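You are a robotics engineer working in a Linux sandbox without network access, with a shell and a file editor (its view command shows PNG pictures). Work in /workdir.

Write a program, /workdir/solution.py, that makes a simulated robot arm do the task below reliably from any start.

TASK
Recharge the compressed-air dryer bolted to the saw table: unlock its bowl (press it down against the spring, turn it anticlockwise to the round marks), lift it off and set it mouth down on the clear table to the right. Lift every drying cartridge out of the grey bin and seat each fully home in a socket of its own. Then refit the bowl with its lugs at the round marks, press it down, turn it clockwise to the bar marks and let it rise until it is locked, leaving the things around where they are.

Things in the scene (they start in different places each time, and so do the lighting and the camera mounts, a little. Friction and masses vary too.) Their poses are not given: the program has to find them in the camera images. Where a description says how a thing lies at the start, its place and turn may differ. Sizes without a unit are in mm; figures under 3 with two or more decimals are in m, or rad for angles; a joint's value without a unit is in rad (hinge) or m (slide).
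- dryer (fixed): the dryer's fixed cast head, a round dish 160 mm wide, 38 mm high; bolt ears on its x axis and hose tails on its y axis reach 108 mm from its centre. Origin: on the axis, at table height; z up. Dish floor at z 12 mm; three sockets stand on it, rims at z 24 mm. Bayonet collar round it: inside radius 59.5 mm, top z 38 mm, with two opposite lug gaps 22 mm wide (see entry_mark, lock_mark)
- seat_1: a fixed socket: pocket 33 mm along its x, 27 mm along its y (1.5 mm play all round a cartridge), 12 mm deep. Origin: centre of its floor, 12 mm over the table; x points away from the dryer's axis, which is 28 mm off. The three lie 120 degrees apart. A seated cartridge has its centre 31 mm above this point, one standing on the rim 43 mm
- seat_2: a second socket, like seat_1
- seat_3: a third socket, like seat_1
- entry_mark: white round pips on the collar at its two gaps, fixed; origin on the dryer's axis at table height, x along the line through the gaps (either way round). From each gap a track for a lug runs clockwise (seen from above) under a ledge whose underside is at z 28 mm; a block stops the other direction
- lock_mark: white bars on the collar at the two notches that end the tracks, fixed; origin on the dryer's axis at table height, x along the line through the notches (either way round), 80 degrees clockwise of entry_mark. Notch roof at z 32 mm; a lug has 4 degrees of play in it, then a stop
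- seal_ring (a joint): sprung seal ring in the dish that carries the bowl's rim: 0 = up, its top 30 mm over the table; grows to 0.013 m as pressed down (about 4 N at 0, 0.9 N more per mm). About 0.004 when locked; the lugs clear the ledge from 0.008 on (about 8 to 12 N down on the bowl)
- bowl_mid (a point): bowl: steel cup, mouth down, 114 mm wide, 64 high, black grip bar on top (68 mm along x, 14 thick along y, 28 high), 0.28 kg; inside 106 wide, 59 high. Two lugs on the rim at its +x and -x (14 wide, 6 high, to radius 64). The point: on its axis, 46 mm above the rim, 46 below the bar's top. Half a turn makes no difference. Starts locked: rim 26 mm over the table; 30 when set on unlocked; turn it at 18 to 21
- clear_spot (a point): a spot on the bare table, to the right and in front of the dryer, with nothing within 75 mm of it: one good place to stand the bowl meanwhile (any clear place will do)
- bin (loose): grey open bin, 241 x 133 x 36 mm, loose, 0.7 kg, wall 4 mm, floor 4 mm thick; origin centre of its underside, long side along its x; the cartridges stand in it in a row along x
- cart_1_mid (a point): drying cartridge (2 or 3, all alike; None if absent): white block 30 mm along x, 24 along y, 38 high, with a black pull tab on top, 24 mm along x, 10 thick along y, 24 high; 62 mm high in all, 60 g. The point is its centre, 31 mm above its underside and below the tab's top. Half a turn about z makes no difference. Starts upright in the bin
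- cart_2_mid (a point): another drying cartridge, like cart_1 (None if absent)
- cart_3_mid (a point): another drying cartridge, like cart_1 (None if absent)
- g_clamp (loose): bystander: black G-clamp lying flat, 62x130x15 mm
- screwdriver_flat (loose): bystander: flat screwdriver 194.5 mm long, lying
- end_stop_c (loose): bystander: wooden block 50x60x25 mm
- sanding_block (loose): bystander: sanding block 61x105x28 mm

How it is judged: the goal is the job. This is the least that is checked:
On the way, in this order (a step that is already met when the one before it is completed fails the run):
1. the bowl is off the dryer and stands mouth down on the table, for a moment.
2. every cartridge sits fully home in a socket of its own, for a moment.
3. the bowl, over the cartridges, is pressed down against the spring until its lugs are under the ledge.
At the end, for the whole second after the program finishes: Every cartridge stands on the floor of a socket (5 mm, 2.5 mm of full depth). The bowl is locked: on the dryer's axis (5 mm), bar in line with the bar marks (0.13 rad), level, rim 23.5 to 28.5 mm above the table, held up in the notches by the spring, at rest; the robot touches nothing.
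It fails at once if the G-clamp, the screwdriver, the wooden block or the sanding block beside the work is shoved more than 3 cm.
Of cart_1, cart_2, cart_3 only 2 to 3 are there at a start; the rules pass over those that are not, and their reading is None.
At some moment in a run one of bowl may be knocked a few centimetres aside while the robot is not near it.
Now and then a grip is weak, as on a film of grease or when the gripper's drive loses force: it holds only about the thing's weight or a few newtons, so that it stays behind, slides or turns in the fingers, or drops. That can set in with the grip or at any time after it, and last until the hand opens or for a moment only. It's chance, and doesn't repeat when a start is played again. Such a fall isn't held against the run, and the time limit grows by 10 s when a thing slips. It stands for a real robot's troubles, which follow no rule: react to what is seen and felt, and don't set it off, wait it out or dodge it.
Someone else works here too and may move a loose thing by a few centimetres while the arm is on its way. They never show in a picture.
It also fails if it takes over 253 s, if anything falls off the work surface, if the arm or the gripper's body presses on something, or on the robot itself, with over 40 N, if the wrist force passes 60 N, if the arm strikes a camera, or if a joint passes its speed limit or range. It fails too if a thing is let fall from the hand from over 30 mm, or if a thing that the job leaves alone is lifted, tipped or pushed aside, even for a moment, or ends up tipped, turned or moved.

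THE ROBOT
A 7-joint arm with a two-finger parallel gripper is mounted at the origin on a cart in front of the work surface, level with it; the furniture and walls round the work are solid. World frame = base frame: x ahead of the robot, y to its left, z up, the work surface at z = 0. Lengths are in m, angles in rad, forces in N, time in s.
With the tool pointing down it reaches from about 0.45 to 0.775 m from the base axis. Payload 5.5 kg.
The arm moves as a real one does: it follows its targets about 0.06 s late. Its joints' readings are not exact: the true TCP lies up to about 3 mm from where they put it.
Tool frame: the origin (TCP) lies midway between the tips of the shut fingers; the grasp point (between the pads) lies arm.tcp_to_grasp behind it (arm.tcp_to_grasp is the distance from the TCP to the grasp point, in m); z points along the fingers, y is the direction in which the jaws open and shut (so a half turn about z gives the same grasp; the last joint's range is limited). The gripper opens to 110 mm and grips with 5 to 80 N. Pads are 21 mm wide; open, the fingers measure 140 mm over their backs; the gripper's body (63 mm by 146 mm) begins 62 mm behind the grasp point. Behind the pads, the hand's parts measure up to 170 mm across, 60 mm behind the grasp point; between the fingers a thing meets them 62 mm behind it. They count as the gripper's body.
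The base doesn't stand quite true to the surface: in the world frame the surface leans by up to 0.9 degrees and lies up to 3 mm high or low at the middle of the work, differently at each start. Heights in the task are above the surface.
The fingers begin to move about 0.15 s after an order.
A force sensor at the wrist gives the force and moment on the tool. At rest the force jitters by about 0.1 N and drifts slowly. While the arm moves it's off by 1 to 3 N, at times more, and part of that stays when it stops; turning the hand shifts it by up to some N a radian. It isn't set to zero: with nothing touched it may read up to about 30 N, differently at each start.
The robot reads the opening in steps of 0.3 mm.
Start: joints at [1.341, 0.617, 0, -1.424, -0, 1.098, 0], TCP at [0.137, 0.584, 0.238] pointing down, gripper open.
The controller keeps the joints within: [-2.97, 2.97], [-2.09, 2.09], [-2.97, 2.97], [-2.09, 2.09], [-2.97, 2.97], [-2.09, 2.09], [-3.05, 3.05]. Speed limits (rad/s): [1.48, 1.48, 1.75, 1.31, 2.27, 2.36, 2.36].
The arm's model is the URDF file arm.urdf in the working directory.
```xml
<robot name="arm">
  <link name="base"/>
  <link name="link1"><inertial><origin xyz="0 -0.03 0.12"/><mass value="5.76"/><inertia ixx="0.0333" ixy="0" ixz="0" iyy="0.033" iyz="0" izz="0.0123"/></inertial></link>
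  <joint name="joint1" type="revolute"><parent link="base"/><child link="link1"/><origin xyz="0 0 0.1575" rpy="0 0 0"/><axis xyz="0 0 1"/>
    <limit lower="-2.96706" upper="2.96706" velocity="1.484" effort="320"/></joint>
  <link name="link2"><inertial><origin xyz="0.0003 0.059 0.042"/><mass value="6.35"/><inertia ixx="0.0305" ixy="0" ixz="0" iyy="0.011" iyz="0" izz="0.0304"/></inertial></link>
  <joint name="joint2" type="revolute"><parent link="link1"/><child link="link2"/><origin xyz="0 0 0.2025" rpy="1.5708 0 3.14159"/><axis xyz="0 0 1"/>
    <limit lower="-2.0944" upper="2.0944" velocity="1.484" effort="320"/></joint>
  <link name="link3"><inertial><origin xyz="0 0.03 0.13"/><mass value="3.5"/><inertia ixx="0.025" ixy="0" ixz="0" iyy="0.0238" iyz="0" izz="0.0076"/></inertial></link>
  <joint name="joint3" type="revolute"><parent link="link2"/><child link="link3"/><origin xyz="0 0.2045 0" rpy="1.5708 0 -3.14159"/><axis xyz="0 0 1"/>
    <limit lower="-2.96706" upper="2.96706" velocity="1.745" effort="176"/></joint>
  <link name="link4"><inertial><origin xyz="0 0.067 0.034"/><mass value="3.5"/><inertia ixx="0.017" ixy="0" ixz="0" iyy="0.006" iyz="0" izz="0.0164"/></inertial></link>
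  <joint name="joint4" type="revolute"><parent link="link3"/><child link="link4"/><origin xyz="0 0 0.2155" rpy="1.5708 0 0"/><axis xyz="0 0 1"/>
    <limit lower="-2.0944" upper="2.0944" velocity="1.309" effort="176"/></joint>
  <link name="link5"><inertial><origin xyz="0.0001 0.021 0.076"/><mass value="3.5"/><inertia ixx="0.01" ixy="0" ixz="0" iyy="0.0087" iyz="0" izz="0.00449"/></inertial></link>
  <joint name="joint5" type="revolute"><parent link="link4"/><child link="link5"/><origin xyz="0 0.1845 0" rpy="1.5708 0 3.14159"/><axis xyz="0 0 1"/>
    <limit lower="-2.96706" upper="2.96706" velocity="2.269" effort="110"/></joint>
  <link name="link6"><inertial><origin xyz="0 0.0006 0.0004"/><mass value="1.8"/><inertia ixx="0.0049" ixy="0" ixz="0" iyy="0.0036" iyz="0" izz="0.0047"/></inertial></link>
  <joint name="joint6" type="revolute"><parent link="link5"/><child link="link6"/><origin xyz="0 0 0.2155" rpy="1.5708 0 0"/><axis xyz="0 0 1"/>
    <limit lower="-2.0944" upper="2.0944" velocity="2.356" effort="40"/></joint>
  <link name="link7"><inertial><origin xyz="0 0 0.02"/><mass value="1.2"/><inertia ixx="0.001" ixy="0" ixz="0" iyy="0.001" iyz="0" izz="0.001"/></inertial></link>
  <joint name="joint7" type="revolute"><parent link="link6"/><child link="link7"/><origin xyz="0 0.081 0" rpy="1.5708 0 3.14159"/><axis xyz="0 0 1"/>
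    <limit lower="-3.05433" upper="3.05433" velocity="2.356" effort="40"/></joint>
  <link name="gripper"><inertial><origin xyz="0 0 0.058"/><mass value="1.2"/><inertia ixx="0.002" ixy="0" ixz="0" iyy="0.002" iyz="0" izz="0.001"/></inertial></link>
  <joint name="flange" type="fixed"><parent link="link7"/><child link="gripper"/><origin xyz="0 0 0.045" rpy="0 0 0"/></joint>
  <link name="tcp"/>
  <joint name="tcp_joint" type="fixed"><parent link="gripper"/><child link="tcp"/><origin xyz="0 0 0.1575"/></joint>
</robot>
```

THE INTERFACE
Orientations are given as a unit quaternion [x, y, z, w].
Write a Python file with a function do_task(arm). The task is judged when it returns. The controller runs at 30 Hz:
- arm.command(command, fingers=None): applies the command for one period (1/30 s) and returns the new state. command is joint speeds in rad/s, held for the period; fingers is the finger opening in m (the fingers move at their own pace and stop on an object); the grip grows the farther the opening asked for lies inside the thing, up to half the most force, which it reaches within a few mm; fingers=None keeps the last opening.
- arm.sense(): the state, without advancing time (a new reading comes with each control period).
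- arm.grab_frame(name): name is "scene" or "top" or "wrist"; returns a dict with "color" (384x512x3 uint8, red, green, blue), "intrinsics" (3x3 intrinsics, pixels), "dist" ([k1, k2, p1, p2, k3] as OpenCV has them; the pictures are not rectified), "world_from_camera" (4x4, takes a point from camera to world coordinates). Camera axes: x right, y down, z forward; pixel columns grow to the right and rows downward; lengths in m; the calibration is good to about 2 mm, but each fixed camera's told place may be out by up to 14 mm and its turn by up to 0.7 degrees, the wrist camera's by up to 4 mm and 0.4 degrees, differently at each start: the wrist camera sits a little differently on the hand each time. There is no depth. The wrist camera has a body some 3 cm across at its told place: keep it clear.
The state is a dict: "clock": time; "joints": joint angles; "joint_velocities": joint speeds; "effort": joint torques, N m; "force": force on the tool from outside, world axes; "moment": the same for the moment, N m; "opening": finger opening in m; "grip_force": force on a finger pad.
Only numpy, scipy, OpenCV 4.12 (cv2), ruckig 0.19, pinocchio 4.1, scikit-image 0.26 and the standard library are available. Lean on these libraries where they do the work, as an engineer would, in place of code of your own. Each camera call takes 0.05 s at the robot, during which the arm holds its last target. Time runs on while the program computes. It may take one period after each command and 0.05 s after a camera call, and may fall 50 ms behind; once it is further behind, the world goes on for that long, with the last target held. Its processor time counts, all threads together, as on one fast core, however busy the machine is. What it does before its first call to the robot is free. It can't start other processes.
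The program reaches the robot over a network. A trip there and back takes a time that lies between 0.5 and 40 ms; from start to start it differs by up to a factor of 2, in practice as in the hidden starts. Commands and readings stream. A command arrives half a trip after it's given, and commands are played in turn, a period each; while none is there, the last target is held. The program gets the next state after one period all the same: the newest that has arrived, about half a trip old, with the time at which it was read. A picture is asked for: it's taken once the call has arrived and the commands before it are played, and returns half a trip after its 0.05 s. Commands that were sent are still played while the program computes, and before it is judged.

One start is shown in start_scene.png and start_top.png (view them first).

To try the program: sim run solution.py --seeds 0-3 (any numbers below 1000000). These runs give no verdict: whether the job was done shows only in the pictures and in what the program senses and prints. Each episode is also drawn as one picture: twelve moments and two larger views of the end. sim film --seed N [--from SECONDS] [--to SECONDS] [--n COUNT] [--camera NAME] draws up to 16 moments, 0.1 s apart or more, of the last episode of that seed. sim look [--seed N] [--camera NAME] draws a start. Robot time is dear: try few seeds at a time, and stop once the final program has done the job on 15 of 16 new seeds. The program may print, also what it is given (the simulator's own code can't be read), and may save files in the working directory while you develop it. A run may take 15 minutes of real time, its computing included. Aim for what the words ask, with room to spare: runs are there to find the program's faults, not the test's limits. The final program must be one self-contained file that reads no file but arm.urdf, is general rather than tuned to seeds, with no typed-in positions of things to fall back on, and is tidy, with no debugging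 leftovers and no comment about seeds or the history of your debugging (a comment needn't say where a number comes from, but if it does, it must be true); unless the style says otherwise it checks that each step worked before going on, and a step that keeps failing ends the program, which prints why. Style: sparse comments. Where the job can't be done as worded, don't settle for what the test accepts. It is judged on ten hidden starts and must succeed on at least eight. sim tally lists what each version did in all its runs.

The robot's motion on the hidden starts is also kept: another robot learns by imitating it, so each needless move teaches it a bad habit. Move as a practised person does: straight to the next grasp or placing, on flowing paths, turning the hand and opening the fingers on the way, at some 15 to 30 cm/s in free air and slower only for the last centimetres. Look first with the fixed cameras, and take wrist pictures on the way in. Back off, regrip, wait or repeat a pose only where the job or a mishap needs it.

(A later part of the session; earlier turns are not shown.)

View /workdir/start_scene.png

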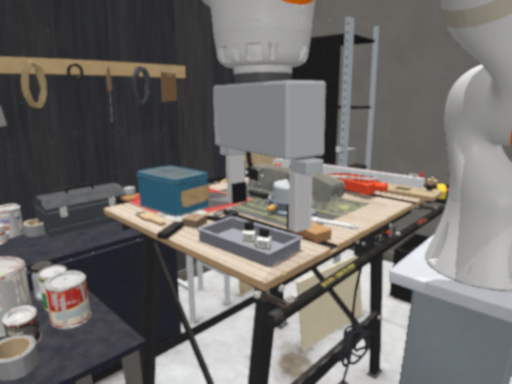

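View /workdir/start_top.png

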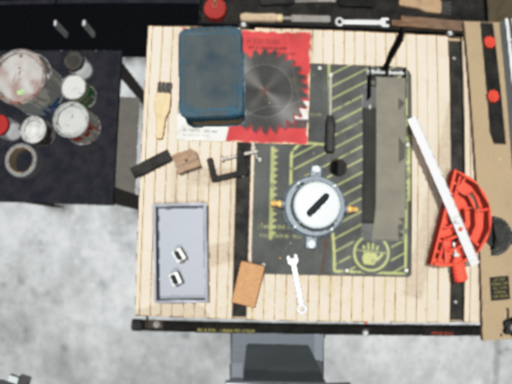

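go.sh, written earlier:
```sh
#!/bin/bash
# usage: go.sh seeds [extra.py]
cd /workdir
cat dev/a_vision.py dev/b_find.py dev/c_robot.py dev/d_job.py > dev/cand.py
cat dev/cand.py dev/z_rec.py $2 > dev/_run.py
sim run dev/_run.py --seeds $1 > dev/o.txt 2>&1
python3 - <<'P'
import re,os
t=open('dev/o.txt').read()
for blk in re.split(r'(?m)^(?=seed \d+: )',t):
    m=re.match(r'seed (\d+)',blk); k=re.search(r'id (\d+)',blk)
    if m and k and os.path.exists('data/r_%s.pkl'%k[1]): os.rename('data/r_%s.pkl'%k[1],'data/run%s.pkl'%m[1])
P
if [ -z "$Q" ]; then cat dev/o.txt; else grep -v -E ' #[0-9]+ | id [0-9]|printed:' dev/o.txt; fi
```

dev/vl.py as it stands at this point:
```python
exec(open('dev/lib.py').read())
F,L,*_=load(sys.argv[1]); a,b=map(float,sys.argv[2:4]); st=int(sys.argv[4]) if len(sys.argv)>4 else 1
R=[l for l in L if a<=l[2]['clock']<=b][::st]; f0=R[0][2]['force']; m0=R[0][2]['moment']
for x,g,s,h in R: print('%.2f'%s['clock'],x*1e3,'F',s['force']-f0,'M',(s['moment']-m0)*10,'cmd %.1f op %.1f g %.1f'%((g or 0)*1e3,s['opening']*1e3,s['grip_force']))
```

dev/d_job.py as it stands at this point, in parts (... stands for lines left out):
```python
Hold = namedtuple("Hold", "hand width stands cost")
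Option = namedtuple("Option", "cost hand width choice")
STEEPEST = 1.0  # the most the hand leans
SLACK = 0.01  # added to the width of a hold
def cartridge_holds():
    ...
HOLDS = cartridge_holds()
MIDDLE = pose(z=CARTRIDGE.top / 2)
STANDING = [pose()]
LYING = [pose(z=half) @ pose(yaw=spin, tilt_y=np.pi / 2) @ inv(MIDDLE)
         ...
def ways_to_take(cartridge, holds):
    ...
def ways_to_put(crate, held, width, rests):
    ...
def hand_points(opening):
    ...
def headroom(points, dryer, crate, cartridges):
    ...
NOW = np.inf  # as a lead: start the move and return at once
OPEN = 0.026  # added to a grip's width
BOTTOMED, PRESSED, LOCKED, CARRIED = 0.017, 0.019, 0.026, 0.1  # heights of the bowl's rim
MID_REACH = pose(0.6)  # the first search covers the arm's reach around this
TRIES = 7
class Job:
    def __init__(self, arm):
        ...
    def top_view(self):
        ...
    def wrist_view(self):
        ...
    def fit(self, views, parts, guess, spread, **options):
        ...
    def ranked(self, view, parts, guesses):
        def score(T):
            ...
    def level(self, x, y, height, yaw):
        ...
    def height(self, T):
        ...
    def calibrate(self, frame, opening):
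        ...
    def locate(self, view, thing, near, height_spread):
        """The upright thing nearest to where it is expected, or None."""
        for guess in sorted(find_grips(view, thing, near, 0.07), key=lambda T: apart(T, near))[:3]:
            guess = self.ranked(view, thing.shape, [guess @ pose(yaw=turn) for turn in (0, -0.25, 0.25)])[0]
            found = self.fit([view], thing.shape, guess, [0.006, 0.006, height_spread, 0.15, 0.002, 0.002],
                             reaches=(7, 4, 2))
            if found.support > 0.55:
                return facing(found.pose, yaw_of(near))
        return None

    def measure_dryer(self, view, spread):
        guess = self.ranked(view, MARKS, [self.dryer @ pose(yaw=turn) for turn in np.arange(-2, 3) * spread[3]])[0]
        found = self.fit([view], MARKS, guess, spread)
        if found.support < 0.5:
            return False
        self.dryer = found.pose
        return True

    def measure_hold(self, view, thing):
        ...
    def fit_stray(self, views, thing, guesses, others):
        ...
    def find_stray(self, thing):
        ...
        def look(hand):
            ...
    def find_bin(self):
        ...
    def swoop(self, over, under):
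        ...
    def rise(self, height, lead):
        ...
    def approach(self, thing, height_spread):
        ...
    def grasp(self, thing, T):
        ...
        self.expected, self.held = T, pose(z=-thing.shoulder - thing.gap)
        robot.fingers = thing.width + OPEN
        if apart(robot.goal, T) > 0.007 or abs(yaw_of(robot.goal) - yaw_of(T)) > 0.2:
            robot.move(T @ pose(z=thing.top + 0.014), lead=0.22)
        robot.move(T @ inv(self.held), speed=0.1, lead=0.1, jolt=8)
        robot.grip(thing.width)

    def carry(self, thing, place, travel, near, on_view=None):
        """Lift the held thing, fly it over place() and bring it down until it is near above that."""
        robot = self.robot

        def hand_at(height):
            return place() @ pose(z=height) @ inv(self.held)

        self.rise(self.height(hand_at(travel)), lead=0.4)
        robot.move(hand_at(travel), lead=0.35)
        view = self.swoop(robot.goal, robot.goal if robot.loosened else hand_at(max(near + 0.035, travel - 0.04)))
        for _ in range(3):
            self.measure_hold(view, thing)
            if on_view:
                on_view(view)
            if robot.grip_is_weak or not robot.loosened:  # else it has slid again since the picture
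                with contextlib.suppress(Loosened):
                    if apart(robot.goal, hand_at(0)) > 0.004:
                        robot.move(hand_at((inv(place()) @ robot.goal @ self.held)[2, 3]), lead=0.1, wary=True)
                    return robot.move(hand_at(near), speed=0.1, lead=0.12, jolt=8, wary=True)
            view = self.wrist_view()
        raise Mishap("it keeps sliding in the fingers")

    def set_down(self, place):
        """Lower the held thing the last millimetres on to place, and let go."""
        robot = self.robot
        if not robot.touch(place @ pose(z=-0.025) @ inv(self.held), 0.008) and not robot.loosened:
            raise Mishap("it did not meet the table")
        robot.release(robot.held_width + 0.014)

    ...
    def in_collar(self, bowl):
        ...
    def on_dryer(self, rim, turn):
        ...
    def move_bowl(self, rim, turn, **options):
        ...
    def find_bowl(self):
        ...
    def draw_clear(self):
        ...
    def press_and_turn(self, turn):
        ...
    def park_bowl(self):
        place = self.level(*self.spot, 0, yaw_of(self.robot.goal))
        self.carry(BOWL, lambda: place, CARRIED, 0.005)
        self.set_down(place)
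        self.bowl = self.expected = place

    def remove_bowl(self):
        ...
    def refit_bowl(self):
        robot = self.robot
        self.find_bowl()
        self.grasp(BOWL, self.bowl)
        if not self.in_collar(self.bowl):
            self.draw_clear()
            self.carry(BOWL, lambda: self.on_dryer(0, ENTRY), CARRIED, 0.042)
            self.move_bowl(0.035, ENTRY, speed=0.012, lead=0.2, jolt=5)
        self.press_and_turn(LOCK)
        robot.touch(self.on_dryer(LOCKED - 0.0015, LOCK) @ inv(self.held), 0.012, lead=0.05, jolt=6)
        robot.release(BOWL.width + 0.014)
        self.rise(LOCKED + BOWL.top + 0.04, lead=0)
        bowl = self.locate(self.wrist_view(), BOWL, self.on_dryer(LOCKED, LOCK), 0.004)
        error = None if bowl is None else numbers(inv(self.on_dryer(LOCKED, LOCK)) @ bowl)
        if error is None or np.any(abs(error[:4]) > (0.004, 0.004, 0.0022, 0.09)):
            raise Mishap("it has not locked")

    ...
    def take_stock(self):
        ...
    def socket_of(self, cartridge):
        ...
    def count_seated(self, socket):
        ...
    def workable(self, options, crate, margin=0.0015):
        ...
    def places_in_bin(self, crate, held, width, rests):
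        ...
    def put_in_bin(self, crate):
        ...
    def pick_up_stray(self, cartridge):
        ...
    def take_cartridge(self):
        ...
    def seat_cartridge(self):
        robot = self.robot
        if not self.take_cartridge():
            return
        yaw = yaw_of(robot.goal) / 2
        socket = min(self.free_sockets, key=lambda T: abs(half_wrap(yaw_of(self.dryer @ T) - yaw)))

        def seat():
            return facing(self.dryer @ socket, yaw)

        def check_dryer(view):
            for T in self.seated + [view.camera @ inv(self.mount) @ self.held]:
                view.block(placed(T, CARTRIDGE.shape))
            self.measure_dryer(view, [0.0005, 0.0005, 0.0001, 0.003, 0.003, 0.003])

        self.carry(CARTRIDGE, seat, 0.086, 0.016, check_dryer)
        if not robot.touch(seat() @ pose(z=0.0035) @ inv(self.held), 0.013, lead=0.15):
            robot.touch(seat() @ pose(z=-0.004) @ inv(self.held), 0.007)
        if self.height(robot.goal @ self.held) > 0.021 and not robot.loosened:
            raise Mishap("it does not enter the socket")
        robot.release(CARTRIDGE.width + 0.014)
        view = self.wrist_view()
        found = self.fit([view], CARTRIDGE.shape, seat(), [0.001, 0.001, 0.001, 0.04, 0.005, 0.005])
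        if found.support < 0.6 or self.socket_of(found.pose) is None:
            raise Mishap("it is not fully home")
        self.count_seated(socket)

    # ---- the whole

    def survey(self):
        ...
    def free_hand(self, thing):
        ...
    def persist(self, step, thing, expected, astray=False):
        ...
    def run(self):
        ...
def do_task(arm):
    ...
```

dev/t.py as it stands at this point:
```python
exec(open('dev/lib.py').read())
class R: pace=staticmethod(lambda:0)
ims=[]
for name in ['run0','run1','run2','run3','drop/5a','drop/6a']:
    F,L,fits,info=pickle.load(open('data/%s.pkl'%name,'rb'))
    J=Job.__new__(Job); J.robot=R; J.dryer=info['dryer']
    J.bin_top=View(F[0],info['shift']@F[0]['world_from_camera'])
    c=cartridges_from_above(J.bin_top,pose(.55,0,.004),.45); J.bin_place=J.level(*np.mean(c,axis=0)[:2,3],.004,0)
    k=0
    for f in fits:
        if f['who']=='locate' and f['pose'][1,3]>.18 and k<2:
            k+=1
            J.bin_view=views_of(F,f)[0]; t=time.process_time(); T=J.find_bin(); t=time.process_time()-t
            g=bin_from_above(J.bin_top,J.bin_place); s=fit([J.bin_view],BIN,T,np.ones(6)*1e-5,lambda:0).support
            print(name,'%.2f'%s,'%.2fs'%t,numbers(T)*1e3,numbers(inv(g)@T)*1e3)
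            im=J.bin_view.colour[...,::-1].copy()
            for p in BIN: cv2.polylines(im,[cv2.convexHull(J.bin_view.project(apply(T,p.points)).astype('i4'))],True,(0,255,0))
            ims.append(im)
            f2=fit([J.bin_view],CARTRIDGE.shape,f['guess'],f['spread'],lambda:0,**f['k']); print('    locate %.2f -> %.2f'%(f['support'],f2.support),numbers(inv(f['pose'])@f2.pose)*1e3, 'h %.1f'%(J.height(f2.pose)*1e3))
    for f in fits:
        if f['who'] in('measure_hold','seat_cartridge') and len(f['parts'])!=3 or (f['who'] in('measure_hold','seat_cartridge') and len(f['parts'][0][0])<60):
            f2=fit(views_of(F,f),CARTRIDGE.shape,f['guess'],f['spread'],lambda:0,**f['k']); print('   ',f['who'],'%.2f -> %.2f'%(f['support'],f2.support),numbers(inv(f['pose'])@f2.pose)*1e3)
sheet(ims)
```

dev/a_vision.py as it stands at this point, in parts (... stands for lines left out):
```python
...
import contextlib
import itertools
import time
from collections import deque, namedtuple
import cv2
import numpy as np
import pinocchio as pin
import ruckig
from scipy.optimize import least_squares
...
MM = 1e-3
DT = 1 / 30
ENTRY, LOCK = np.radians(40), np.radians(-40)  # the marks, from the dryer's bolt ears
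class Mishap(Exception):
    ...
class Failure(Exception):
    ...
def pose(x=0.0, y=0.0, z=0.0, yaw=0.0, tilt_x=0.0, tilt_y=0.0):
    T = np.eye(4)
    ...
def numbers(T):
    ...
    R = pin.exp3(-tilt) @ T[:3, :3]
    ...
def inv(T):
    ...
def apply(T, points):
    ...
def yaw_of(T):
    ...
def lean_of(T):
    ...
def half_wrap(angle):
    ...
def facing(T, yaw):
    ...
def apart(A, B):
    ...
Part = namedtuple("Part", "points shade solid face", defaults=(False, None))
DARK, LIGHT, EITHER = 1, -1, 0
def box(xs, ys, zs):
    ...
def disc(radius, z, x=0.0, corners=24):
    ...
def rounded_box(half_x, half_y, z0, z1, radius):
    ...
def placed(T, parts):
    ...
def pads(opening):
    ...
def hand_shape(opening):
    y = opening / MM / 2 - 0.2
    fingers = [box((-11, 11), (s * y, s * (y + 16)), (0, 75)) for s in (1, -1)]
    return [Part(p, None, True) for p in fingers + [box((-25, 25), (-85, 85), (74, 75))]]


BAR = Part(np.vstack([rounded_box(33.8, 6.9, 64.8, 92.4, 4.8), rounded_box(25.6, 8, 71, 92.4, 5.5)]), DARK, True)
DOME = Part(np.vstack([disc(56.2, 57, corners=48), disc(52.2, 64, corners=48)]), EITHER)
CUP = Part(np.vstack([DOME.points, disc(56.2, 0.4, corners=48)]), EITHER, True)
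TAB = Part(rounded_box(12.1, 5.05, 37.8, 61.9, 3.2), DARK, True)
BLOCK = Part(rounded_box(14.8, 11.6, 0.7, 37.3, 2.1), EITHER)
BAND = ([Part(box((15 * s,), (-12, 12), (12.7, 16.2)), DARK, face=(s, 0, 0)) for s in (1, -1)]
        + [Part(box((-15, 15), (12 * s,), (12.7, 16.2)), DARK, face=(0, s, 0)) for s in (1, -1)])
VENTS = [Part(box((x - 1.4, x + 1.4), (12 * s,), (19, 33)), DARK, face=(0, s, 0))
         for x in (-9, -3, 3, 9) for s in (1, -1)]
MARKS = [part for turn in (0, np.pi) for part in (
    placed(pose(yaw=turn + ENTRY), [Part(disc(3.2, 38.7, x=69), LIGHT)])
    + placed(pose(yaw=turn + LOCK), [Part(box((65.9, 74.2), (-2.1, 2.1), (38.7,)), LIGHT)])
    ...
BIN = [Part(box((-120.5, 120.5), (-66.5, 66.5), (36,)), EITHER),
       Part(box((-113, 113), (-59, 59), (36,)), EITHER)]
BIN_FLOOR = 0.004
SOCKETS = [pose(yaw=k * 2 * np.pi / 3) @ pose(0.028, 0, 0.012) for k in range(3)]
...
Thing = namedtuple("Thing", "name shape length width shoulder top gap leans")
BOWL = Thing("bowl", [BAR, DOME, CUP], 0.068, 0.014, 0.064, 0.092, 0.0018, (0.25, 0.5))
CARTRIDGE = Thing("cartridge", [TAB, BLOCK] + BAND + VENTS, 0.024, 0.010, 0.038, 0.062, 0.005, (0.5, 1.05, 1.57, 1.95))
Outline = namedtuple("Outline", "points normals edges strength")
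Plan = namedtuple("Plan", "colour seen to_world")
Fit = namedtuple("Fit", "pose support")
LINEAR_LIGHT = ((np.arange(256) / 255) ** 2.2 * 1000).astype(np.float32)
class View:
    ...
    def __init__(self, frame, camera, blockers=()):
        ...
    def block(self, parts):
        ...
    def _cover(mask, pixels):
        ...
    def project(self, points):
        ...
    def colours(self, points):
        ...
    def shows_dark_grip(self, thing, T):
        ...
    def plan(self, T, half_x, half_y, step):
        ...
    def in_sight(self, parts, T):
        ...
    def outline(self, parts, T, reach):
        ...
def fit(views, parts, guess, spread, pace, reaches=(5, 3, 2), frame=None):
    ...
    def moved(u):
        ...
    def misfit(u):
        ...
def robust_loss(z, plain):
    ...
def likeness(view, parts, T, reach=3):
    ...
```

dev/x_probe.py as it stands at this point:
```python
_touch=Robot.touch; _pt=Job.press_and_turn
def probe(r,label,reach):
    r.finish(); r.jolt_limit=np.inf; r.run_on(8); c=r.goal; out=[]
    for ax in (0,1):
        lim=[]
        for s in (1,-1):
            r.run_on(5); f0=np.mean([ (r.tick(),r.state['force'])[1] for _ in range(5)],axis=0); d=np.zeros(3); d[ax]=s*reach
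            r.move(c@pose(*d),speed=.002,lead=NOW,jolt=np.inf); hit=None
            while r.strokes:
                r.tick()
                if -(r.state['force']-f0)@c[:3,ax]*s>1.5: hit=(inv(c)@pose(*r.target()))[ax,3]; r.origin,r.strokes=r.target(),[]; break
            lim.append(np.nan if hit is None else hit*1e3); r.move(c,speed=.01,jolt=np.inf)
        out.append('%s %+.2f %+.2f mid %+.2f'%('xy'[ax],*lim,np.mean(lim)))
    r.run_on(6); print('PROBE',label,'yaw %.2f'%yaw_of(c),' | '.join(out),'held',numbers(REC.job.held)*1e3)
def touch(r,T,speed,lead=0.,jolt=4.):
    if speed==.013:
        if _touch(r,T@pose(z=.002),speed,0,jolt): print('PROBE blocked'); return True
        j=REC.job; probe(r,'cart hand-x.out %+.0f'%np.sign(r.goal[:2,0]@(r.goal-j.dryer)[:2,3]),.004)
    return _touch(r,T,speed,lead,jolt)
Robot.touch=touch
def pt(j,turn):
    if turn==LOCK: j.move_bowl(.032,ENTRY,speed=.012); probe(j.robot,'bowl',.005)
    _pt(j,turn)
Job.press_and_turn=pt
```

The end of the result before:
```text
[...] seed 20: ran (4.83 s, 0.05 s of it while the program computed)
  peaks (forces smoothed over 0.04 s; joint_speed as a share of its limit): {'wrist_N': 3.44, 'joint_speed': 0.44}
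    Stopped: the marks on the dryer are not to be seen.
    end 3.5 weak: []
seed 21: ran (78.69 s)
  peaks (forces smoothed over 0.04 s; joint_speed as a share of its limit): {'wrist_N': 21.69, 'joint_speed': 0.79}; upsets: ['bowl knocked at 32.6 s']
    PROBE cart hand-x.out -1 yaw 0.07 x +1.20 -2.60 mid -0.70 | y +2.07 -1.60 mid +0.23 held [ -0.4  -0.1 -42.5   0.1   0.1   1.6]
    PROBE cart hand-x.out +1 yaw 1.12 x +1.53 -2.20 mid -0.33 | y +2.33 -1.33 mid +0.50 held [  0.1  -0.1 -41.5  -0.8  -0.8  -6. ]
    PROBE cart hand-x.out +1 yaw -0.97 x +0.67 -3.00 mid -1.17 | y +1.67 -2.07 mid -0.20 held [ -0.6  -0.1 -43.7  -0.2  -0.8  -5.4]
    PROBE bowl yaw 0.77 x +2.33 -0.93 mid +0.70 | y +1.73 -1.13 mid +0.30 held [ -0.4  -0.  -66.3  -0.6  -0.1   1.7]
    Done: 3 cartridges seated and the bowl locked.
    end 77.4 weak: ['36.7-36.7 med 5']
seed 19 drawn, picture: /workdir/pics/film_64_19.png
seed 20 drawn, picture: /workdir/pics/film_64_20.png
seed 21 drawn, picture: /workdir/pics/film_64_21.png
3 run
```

```bash
cd /workdir; for s in 19 20 21; do cp data/run$s.pkl data/probe/p$s.pkl; done; sed -n '/^seed 20/,/^seed 21/p' dev/o.txt | cut -c1-170; cat > dev/t6.py <<'E'
exec(open('dev/lib.py').read())
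np.set_printoptions(precision=2)
ims=[]
for s in sys.argv[1:]:
    F,L,fits,info=pickle.load(open('data/probe/p%s.pkl'%s,'rb')); seated=[]
    for k,f in enumerate(fits):
        if f['who']=='measure_dryer': D=f['pose']
        if f['who']=='measure_hold': hv=views_of(F,f)[0]; hf=f; held=inv(hv.camera@inv(info['mount']))@f['pose']
        if f['who']=='seat_cartridge':
            v=views_of(F,f)[0]; hand=v.camera@inv(info['mount']); seated.append(f['pose'])
            for T in seated: v.block(placed(T,CARTRIDGE.shape))
            r=fit([v],MARKS,D,np.array([.001,.001,.0001,.003,.003,.003]),lambda:0); sock=r.pose@inv(D)@f['guess']
            print(s,'yaw %.2f'%yaw_of(hand),'supp %.2f n %d'%(r.support,len(v.outline(MARKS,r.pose,2).points)),'dryer shift',(r.pose-D)[:3,3]*1e3,'socket shift in hand',(sock-f['guess'])[:3,3]@hand[:3,:3]*1e3,'held now',numbers(inv(hand)@f['pose'])[:3]*1e3)
            im=v.colour[...,::-1].copy()
            for p in v.project(apply(r.pose,v.outline(MARKS,r.pose,2).points)): cv2.circle(im,p.round().astype(int).tolist(),0,(0,0,255))
            ims.append(im)
F,L,fits,info=load(20); f=fits[-1]; v=views_of(F,f)[0]; im=v.colour[...,::-1].copy()
for p in v.project(apply(f['pose'],v.outline(MARKS,f['pose'],2).points)): cv2.circle(im,p.round().astype(int).tolist(),0,(0,0,255))
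ims+=[im,F[0]['color'][...,::-1]]
sheet(ims,3)
E
python3 dev/t6.py 19 21
```

View /workdir/pics/m.png

```text
seed 20: ran (4.83 s, 0.05 s of it while the program computed)
  peaks (forces smoothed over 0.04 s; joint_speed as a share of its limit): {'wrist_N': 3.44, 'joint_speed': 0.44}
  printed:
    id 1799220895393108098
      0.3 +0.03 #0 calibrate f[1] s=0.98 d [-0.3 -0.4  1.   1.6  1.5  2.5] -> [ 1.7 -0.4  1.   1.6  1.5  2.5]
      3.4 +0.03 #1 locate f[2] s=0.62 d [ -2.3   3.3   1.4 -22.3   0.9   2.8] -> [ 596.   -36.2   27.4 2721.8   -1.9   -2.2]
      3.5 +0.03 #2 measure_dryer f[2] s=0.23 d [ -1.1   1.6   1.1 -21.1  -1.2  -3.1] -> [594.7 -35.    2.4 222.2  -2.3  -5.5]
    Stopped: the marks on the dryer are not to be seen.
    end 3.5 weak: []
seed 21: ran (78.69 s)
seed 20 drawn, picture: /workdir/pics/film_64_20.png
seed 21 drawn, picture: /workdir/pics/film_64_21.png
19 yaw 0.60 supp 0.83 n 99 dryer shift [-0.89  0.44  0.01] socket shift in hand [-0.5   0.97  0.04] held now [ -0.77  -0.04 -40.9 ]
19 yaw -0.45 supp 0.68 n 87 dryer shift [-0.07  0.11  0.1 ] socket shift in hand [-0.15  0.14  0.01] held now [ -0.03  -0.02 -47.67]
19 yaw -1.50 supp 0.79 n 98 dryer shift [-0.6   1.12  0.03] socket shift in hand [-1.14 -0.51 -0.  ] held now [ -0.15  -0.09 -40.58]
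21 yaw 0.07 supp 0.83 n 78 dryer shift [-0.59  0.06  0.1 ] socket shift in hand [-0.57  0.13  0.14] held now [ -0.53  -0.1  -42.25]
21 yaw 1.12 supp 0.78 n 101 dryer shift [-0.65  0.27  0.01] socket shift in hand [-0.04  0.74  0.01] held now [ -0.47   0.25 -45.08]
21 yaw -0.97 supp 0.88 n 95 dryer shift [-0.58  0.1   0.01] socket shift in hand [-0.41 -0.41  0.01] held now [ -0.11   0.04 -42.27]
```

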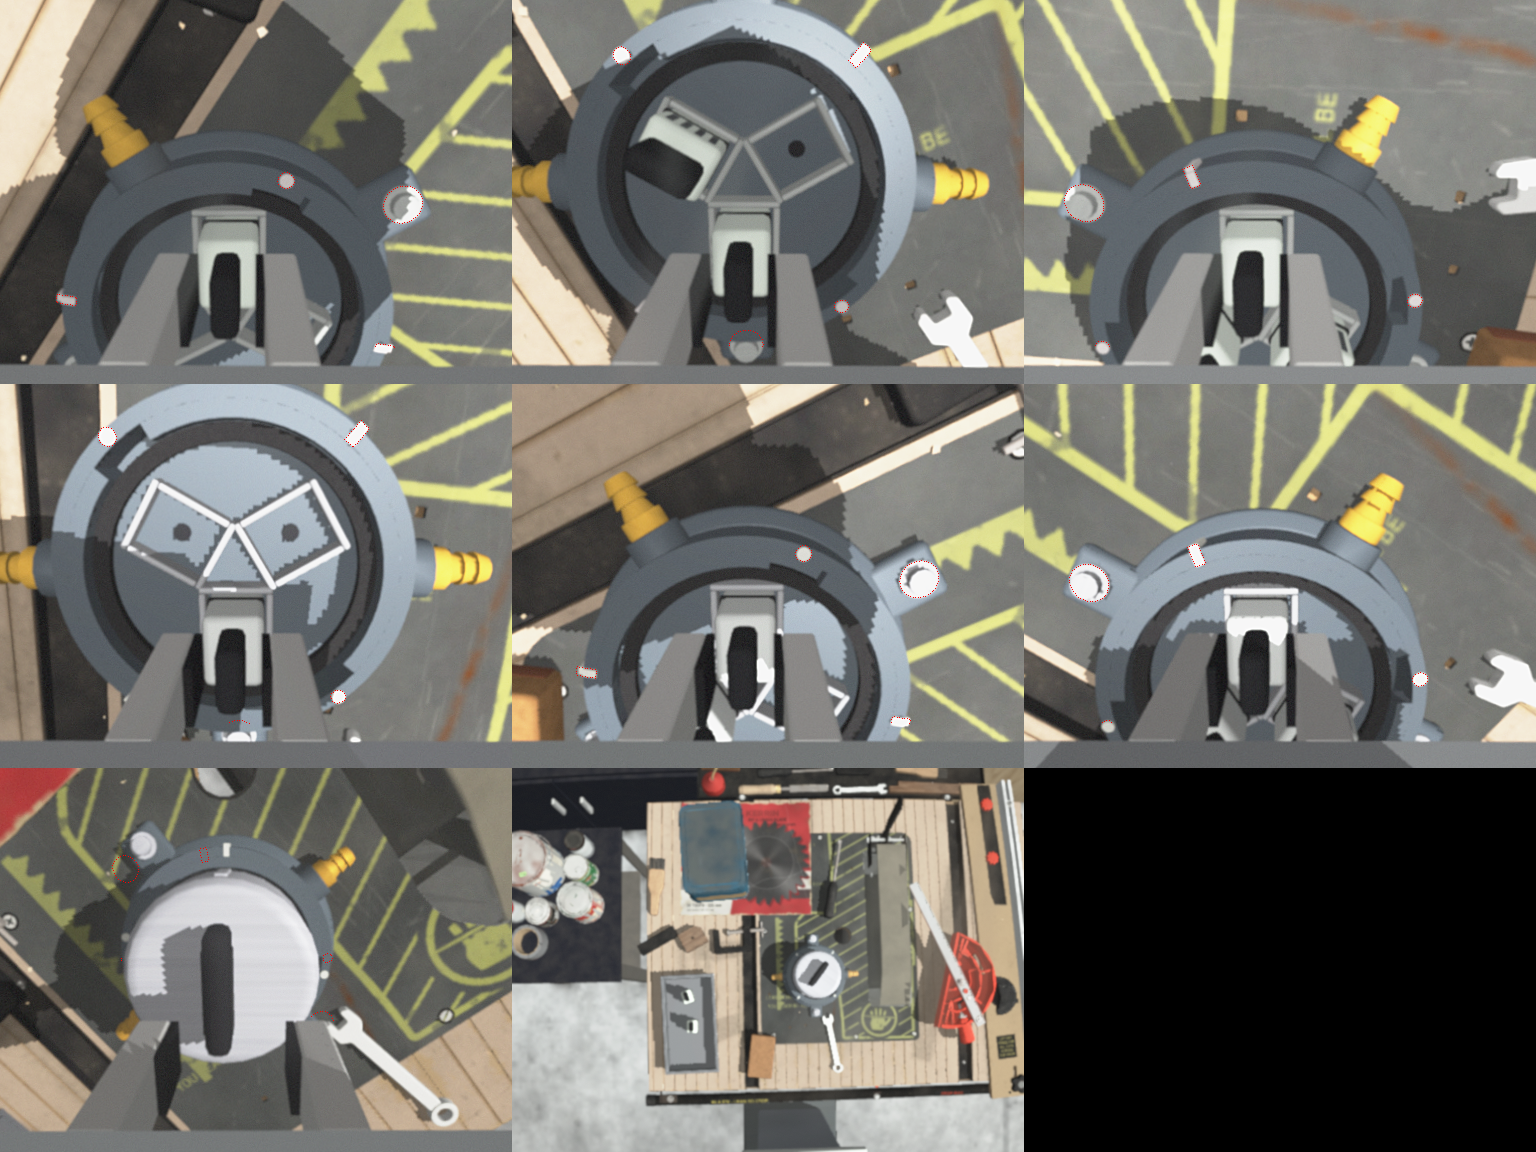

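```bash
cd /workdir; cat > /tmp/e.py <<'E'
exec(open('dev/ed.py').read())
rep('a_vision',"box((15 * s,), (-12, 12), (12.7, 16.2))","box((14.6 * s,), (-12, 12), (12.7, 16.2))","box((-15, 15), (12 * s,), (12.7, 16.2))","box((-15, 15), (11.6 * s,), (12.7, 16.2))")
rep('d_job','''        for guess in sorted(find_grips(view, thing, near, 0.07), key=lambda T: apart(T, near))[:3]:
            guess = self.ranked(view, thing.shape, [guess @ pose(yaw=turn) for turn in (0, -0.25, 0.25)])[0]
            found = self.fit([view], thing.shape, guess, [0.006, 0.006, height_spread, 0.15, 0.002, 0.002],
                             reaches=(7, 4, 2))
            if found.support > 0.55:
                return facing(found.pose, yaw_of(near))
        return None
''','''        spread = [0.006, 0.006, height_spread, 0.15, 0.002, 0.002]
        for guess in sorted(find_grips(view, thing, near, 0.07), key=lambda T: apart(T, near))[:3] + [near]:
            best = Fit(guess, 0)
            for turn in (0, -0.25, 0.25, -0.5, 0.5):
                found = self.fit([view], thing.shape, guess @ pose(yaw=turn), spread, reaches=(9, 6, 4, 2))
                best = max(best, found, key=lambda found: found.support)
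                if best.support > 0.8:
                    break
            if best.support > 0.68:
                return facing(best.pose, yaw_of(near))
        return None
''')
E
python3 /tmp/e.py; cat > dev/t7.py <<'E'
exec(open('dev/lib.py').read())
import glob
class R: pace=staticmethod(lambda:0)
S={3:[],0:[]}
for p in sorted(glob.glob('data/run*.pkl')+glob.glob('data/drop/*.pkl')+glob.glob('data/probe/p*.pkl')):
    F,L,fits,info=pickle.load(open(p,'rb')); J=Job.__new__(Job); J.robot=R; seen={}
    for f in fits:
        if f['who']=='locate': seen[f['views'][0][0]]=f
    for i,f in seen.items():
        th=BOWL if len(f['parts'][0][0])>60 else CARTRIDGE; v=views_of(F,f)[0]; hand=v.camera@inv(info['mount']); log=[]
        J.fit=lambda *a,**k:(log.append(Job.fit(J,*a,**k)),log[-1])[1]
        near=pose(*hand[:2,3],f['guess'][2,3],yaw_of(hand),*numbers(f['guess'])[4:]); T=J.locate(v,th,near,f['spread'][2])
        d=None if T is None else numbers(inv(facing(f['pose'],yaw_of(T)))@T)*1e3
        S[3 if th is BOWL else 0].append(max(r.support for r in log))
        if len(log)>1 or d is None or abs(d[:3]).max()>1.5 or abs(d[3])>20: print(p,i,th.name,'old %.2f'%f['support'],['%.2f'%r.support for r in log],d)
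for k in S: print(k,len(S[k]),np.percentile(S[k],[0,5,25,50]).round(2).tolist())
E
python3 dev/t7.py
```

```text
data/drop/15d.pkl 2 bowl old 0.77 ['0.77', '0.77', '0.78', '0.51', '0.50'] [ 0.  -0.   0.   0.1 -0.1 -0.1]
data/drop/15d.pkl 7 cartridge old 0.68 ['0.67', '0.66', '0.66', '0.68', '0.65', '0.21', '0.21', '0.20', '0.28', '0.19', '0.18', '0.16', '0.18', '0.07', '0.17', '0.32', '0.28', '0.34', '0.24', '0.31'] None
data/drop/15d.pkl 12 cartridge old 0.80 ['0.80', '0.78', '0.80', '0.79', '0.76'] [ 0.4 -0.   0.6  0.5 -0.1 -0.9]
data/drop/15d.pkl 35 cartridge old 0.78 ['0.76', '0.78', '0.76', '0.77', '0.80'] [ 0.3 -0.2  1.1  0.2 -1.9  3.3]
data/drop/15d.pkl 43 bowl old 0.78 ['0.77', '0.77', '0.78', '0.48', '0.45'] [ 0.  -0.1  0.   0.2 -1.3 -0.1]
data/drop/19a.pkl 19 bowl old 0.80 ['0.80', '0.76', '0.79', '0.46', '0.51'] [-0.  -0.  -0.  -0.  -0.   0.1]
data/drop/5a.pkl 2 bowl old 0.76 ['0.76', '0.47', '0.76', '0.51', '0.46'] [-0.   0.   0.   0.1  0.1  0.1]
data/drop/5a.pkl 27 bowl old 0.68 ['0.70', '0.68', '0.70', '0.42', '0.41'] [ 0.1  0.1  0.2  0.2  1.1 -0.4]
data/probe/p19.pkl 18 bowl old 0.78 ['0.78', '0.70', '0.78', '0.46', '0.47'] [-0.   0.   0.   0.1  0.1  0. ]
data/probe/p20.pkl 2 bowl old 0.62 ['0.92'] [   0.1    0.     0.1 -244.2    0.4   -2.9]
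data/probe/p21.pkl 5 cartridge old 0.81 ['0.79', '0.77', '0.78', '0.78', '0.77'] [0.1 0.  0.3 1.9 0.4 0.6]
data/probe/p21.pkl 9 cartridge old 0.84 ['0.77', '0.79', '0.78', '0.80'] [ 0.6 -0.2  0.8 -4.5 -2.5 -3.4]
data/run15.pkl 2 bowl old 0.77 ['0.77', '0.77', '0.78', '0.51', '0.50'] [ 0.  -0.   0.   0.1 -0.1 -0.1]
data/run15.pkl 7 cartridge old 0.68 ['0.67', '0.66', '0.66', '0.68', '0.65', '0.21', '0.21', '0.20', '0.28', '0.19', '0.18', '0.16', '0.18', '0.07', '0.17', '0.32', '0.28', '0.34', '0.24', '0.31'] None
data/run15.pkl 12 cartridge old 0.80 ['0.80', '0.78', '0.80', '0.79', '0.76'] [ 0.4 -0.   0.6  0.5 -0.1 -0.9]
data/run15.pkl 35 cartridge old 0.78 ['0.76', '0.78', '0.76', '0.77', '0.80'] [ 0.3 -0.2  1.1  0.2 -1.9  3.3]
data/run15.pkl 43 bowl old 0.78 ['0.77', '0.77', '0.78', '0.48', '0.45'] [ 0.  -0.1  0.   0.2 -1.3 -0.1]
data/run19.pkl 18 bowl old 0.78 ['0.78', '0.70', '0.78', '0.46', '0.47'] [-0.   0.   0.   0.1  0.1  0. ]
data/run20.pkl 2 bowl old 0.62 ['0.92'] [   0.1    0.     0.1 -244.2    0.4   -2.9]
data/run21.pkl 5 cartridge old 0.81 ['0.79', '0.77', '0.78', '0.78', '0.77'] [0.1 0.  0.3 1.9 0.4 0.6]
data/run21.pkl 9 cartridge old 0.84 ['0.77', '0.79', '0.78', '0.80'] [ 0.6 -0.2  0.8 -4.5 -2.5 -3.4]
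data/run3.pkl 17 bowl old 0.64 ['0.74', '0.50', '0.74', '0.45', '0.44'] [-0.2 -0.1 -0.1  0.  -2.4  1.7]
data/run4.pkl 2 cartridge old 0.71 ['0.31', '0.25', '0.35', '0.27', '0.24'] None
data/run4.pkl 18 cartridge old 0.64 ['0.29', '0.16', '0.30', '0.23', '0.25', '0.36', '0.46', '0.41', '0.28', '0.41'] None
data/run5.pkl 2 bowl old 0.76 ['0.76', '0.47', '0.76', '0.51', '0.46'] [-0.   0.   0.   0.1  0.1  0.1]
data/run5.pkl 9 cartridge old 0.81 ['0.78', '0.78', '0.79', '0.82'] [ 0.2  0.1  0.6 -3.1  3.4  2.1]
data/run5.pkl 13 bowl old 0.79 ['0.79', '0.79', '0.79', '0.52', '0.54'] [-0.  -0.   0.  -0.1 -0.3  0.2]
data/run9.pkl 6 cartridge old 0.79 ['0.75', '0.78', '0.75', '0.80'] [ 0.  -0.1 -0.3 -2.5 -1.5 -3.8]
3 93 [0.7, 0.78, 0.84, 0.88]
0 99 [0.35, 0.79, 0.85, 0.91]
```

```bash
cd /workdir; cat > /tmp/e.py <<'E'
exec(open('dev/ed.py').read())
rep('d_job',"(0, -0.25, 0.25, -0.5, 0.5)","(0, -0.25, 0.25)","if best.support > 0.68:","if best.support > 0.58:",
'''    def carry(self, thing, place, travel, near, on_view=None):
        """Lift the held thing, fly it over place() and bring it down until it is near above that."""
        robot = self.robot

        def hand_at(height):
            return place() @ pose(z=height) @ inv(self.held)

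        self.rise(self.height(hand_at(travel)), lead=0.4)
        robot.move(hand_at(travel), lead=0.35)
        view = self.swoop(robot.goal, robot.goal if robot.loosened else hand_at(max(near + 0.035, travel - 0.04)))
        for _ in range(3):
            self.measure_hold(view, thing)
            if on_view:
                on_view(view)
            if robot.grip_is_weak or not robot.loosened:  # else it has slid again since the picture
                with contextlib.suppress(Loosened):
                    if apart(robot.goal, hand_at(0)) > 0.004:
                        robot.move(hand_at((inv(place()) @ robot.goal @ self.held)[2, 3]), lead=0.1, wary=True)
                    return robot.move(hand_at(near), speed=0.1, lead=0.12, jolt=8, wary=True)
            view = self.wrist_view()
        raise Mishap("it keeps sliding in the fingers")
''','''    def hand_over(self, place, height):
        """The hand's pose that has the held thing this high over place."""
        return place @ pose(z=height) @ inv(self.held)

    def carry(self, thing, place, travel, near):
        """Lift the held thing, fly it over place and bring it down until it is near above that."""
        robot = self.robot
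        over = self.hand_over(place, travel)
        self.rise(self.height(over), lead=0.4)
        robot.move(over, lead=0.35)
        view = self.swoop(over, over if robot.loosened else self.hand_over(place, max(near + 0.035, travel - 0.04)))
        for _ in range(3):
            self.measure_hold(view, thing)
            if robot.grip_is_weak or not robot.loosened:  # else it has slid again since the picture
                with contextlib.suppress(Loosened):
                    height = (inv(place) @ robot.goal @ self.held)[2, 3]
                    if apart(robot.goal, self.hand_over(place, height)) > 0.004:
                        robot.move(self.hand_over(place, height), lead=0.1, wary=True)
                    robot.move(self.hand_over(place, near), speed=0.1, lead=0.12, jolt=8, wary=True)
                    return
            view = self.wrist_view()
        raise Mishap("it keeps sliding in the fingers")

    def insert(self, thing, place, travel, mouth, depth):
        """Carry the held thing to a place in the dryer's frame, and lower it to depth below its mouth."""
        robot, near = self.robot, mouth + 0.004
        self.carry(thing, self.dryer @ place, travel, near)
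        view = self.wrist_view()  # the arm's own errors have shifted the aim on the way down
        view.block(placed(view.camera @ inv(self.mount) @ self.held, thing.shape))
        view.block(part for T in self.seated for part in placed(T, CARTRIDGE.shape))
        self.measure_dryer(view, [0.001, 0.001, 0.0001, 0.003, 0.003, 0.003])
        for lead in (NOW, 0, 0):
            robot.move(self.hand_over(self.dryer @ place, near), lead=lead)
            caught = robot.touch(self.hand_over(self.dryer @ place, mouth - depth), 0.013, lead=0.15, jolt=4.5)
            if not caught or robot.loosened or (inv(self.dryer @ place) @ robot.goal @ self.held)[2, 3] < mouth - 0.004:
                return
            before = np.median(robot.forces, axis=0)
            robot.run_on(2)
            push = (robot.state["force"] - before)[:2]  # an edge pushes it towards the opening
            self.dryer = pose(*0.0008 * push / max(np.linalg.norm(push), 1)) @ self.dryer
            robot.run_on(4)
        raise Mishap("it does not go in")
''',
"robot.touch(place @ pose(z=-0.025) @ inv(self.held), 0.008)","robot.touch(self.hand_over(place, -0.025), 0.008)",
"self.carry(BOWL, lambda: place, CARRIED, 0.005)","self.carry(BOWL, place, CARRIED, 0.005)",
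'''            self.carry(BOWL, lambda: self.on_dryer(0, ENTRY), CARRIED, 0.042)
            self.move_bowl(0.035, ENTRY, speed=0.012, lead=0.2, jolt=5)
''','''            self.insert(BOWL, pose(yaw=ENTRY), CARRIED, mouth=0.038, depth=0.004)
''',
'''
        def seat():
            return facing(self.dryer @ socket, yaw)

        def check_dryer(view):
            for T in self.seated + [view.camera @ inv(self.mount) @ self.held]:
                view.block(placed(T, CARTRIDGE.shape))
            self.measure_dryer(view, [0.0005, 0.0005, 0.0001, 0.003, 0.003, 0.003])

        self.carry(CARTRIDGE, seat, 0.086, 0.016, check_dryer)
        if not robot.touch(seat() @ pose(z=0.0035) @ inv(self.held), 0.013, lead=0.15):
            robot.touch(seat() @ pose(z=-0.004) @ inv(self.held), 0.007)
        if self.height(robot.goal @ self.held) > 0.021 and not robot.loosened:
            raise Mishap("it does not enter the socket")
        robot.release(CARTRIDGE.width + 0.014)
        view = self.wrist_view()
        found = self.fit([view], CARTRIDGE.shape, seat(), [0.001, 0.001, 0.001, 0.04, 0.005, 0.005])
''','''        place = facing(socket, yaw - yaw_of(self.dryer))
        self.insert(CARTRIDGE, place, travel=0.086, mouth=0.012, depth=0.0085)
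        seat = self.dryer @ place
        if robot.strokes:  # nothing has stopped it yet
            robot.touch(self.hand_over(seat, -0.004), 0.007)
        robot.release(CARTRIDGE.width + 0.014)
        found = self.fit([self.wrist_view()], CARTRIDGE.shape, seat, [0.001, 0.001, 0.001, 0.04, 0.005, 0.005])
''')
E
python3 /tmp/e.py; sed -i "s/if speed==.013:/if speed==.013 and r.held_width==.01:/" dev/x_probe.py; Q=1 dev/go.sh 19-21 dev/x_probe.py; grep measure_dryer dev/o.txt | cut -c1-110
```

```text
seed 19: ran (79.26 s)
  peaks (forces smoothed over 0.04 s; joint_speed as a share of its limit): {'wrist_N': 12.63, 'joint_speed': 0.75}; upsets: ['bowl knocked at 12.1 s']
    PROBE cart hand-x.out +1 yaw 0.60 x +1.47 -2.20 mid -0.37 | y +1.73 -1.93 mid -0.10 held [ -0.6  -0.1 -41.3  -0.4  -0.8  -8.7]
    PROBE cart hand-x.out -1 yaw -0.45 x +1.73 -1.93 mid -0.10 | y +1.73 -1.87 mid -0.07 held [  0.2  -0.1 -41.6  -0.2  -0.5  -0.6]
    PROBE cart hand-x.out +1 yaw -1.49 x +1.20 -2.53 mid -0.67 | y +2.00 -1.80 mid +0.10 held [ -0.1  -0.1 -42.2  -1.1  -2.2  -7.7]
    PROBE bowl yaw 0.25 x +1.87 -1.27 mid +0.30 | y +1.60 -1.87 mid -0.13 held [  0.1   0.  -65.7   0.1   1.2  -5.3]
    Done: 3 cartridges seated and the bowl locked.
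    end 77.9 weak: []
seed 20: ran (70.91 s)
  peaks (forces smoothed over 0.04 s; joint_speed as a share of its limit): {'wrist_N': 13.71, 'joint_speed': 0.74}
    15.2 s, cartridge: it slipped out of the fingers
    PROBE cart hand-x.out -1 yaw 0.02 x +2.33 -1.40 mid +0.47 | y +1.67 -2.07 mid -0.20 held [ -0.4  -0.3 -43.4  -0.6  -1.    1.9]
    PROBE cart hand-x.out +1 yaw -1.03 x +nan +nan mid +nan | y +1.47 -2.47 mid -0.50 held [ -0.7  -0.4 -45.6  -1.7  -3.  -21.2]
    PROBE bowl yaw 0.71 x +2.20 -1.13 mid +0.53 | y +1.67 -1.67 mid +0.00 held [  0.   -0.3 -66.4   0.1  -3.    1.3]
    Done: 2 cartridges seated and the bowl locked.
    end 69.6 weak: ['14.7-15.2 med 0', '34.1-50.2 med 16']
seed 21: ran (79.31 s, 0.06 s of it while the program computed)
  peaks (forces smoothed over 0.04 s; joint_speed as a share of its limit): {'wrist_N': 23.56, 'joint_speed': 0.79}; upsets: ['bowl knocked at 32.6 s']
    PROBE cart hand-x.out -1 yaw 0.07 x +1.93 -1.80 mid +0.07 | y +1.93 -1.87 mid +0.03 held [ -0.1  -0.1 -42.6   0.2  -1.4  -2.5]
    PROBE cart hand-x.out +1 yaw 1.12 x +2.27 -1.40 mid +0.43 | y +1.53 -2.13 mid -0.30 held [  0.2  -0.3 -41.4  -1.3  -1.7  -2.3]
    PROBE cart hand-x.out +1 yaw -0.97 x +1.60 -2.20 mid -0.30 | y +1.93 -1.73 mid +0.10 held [ -0.2  -0.1 -43.8  -0.1  -0.9 -14.6]
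    PROBE bowl yaw 0.78 x +2.53 -0.73 mid +0.90 | y +1.73 -1.07 mid +0.33 held [ -0.4  -0.1 -66.4  -0.5  -0.2   2.5]
    Done: 3 cartridges seated and the bowl locked.
    end 77.9 weak: []
seed 19 drawn, picture: /workdir/pics/film_67_19.png
seed 20 drawn, picture: /workdir/pics/film_67_20.png
seed 21 drawn, picture: /workdir/pics/film_67_21.png
3 run
      3.1 +0.03 #2 measure_dryer f[2] s=0.79 d [ 0.5  0.3  0.7 -4.1 -1.  -7.3] -> [ 568.6   42.3   -1.4 -453.1
     17.0 +0.03 #6 measure_dryer f[7] s=0.78 d [-1.7  0.9 -0.   1.7  0.6 -0.9] -> [ 567.4   43.8   -1.4 -445.4
     32.6 +0.03 #10 measure_dryer f[12] s=0.75 d [ 0.1 -0.6 -0.   2.8 -0.2  0. ] -> [ 567.3   43.2   -1.4 -448
     48.4 +0.00 #14 measure_dryer f[17] s=0.81 d [ 0.3 -0.3 -0.  -5.1  0.3  0.3] -> [ 567.4   42.9   -1.5 -447
     65.2 +0.03 #20 measure_dryer f[22] s=0.85 d [ 0.3  0.8 -0.  -1.3 -0.9 -1. ] -> [ 568.    43.5   -1.5 -449
      3.4 +0.03 #2 measure_dryer f[2] s=0.84 d [ 0.4  0.5 -0.6 12.   2.3 -4.1] -> [596.6 -35.8   0.9  12.1  -0
     19.8 +0.03 #7 measure_dryer f[8] s=0.92 d [-0.8 -0.4  0.1  6.1 -2.3  0.6] -> [595.8 -36.3   1.   15.1  -2
     36.4 +0.03 #13 measure_dryer f[13] s=0.78 d [ 0.4  0.   0.1 -2.2 -4.5 -2.3] -> [596.2 -36.3   1.1  15.8  
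     56.4 +0.00 #17 measure_dryer f[18] s=0.89 d [ 0.1  0.1  0.  -2.3  0.2 -1. ] -> [596.3 -36.2   1.1  13.5  
      3.1 +0.03 #2 measure_dryer f[2] s=1.00 d [-0.8 -0.2  0.6 -5.5 -1.6  4.7] -> [554.2  43.3   3.2  73.4  -5
     16.8 +0.03 #8 measure_dryer f[7] s=0.90 d [-0.7 -0.2  0.1  3.7 -1.8  1.1] -> [553.6  43.1   3.3  74.2  -6
     32.5 +0.03 #14 measure_dryer f[12] s=0.80 d [ 0.   0.4  0.   0.5 -2.2 -3.2] -> [553.6  43.5   3.3  74.7  
     48.9 +0.00 #18 measure_dryer f[17] s=0.94 d [ 0.1 -0.5 -0.1 -1.3 -1.5  2.9] -> [553.8  43.    3.3  73.4 -
     65.6 +0.00 #22 measure_dryer f[22] s=1.00 d [ 0.3 -0.2  0.  -2.2 -0.  -0.5] -> [554.1  42.9   3.3  77.2 -
```

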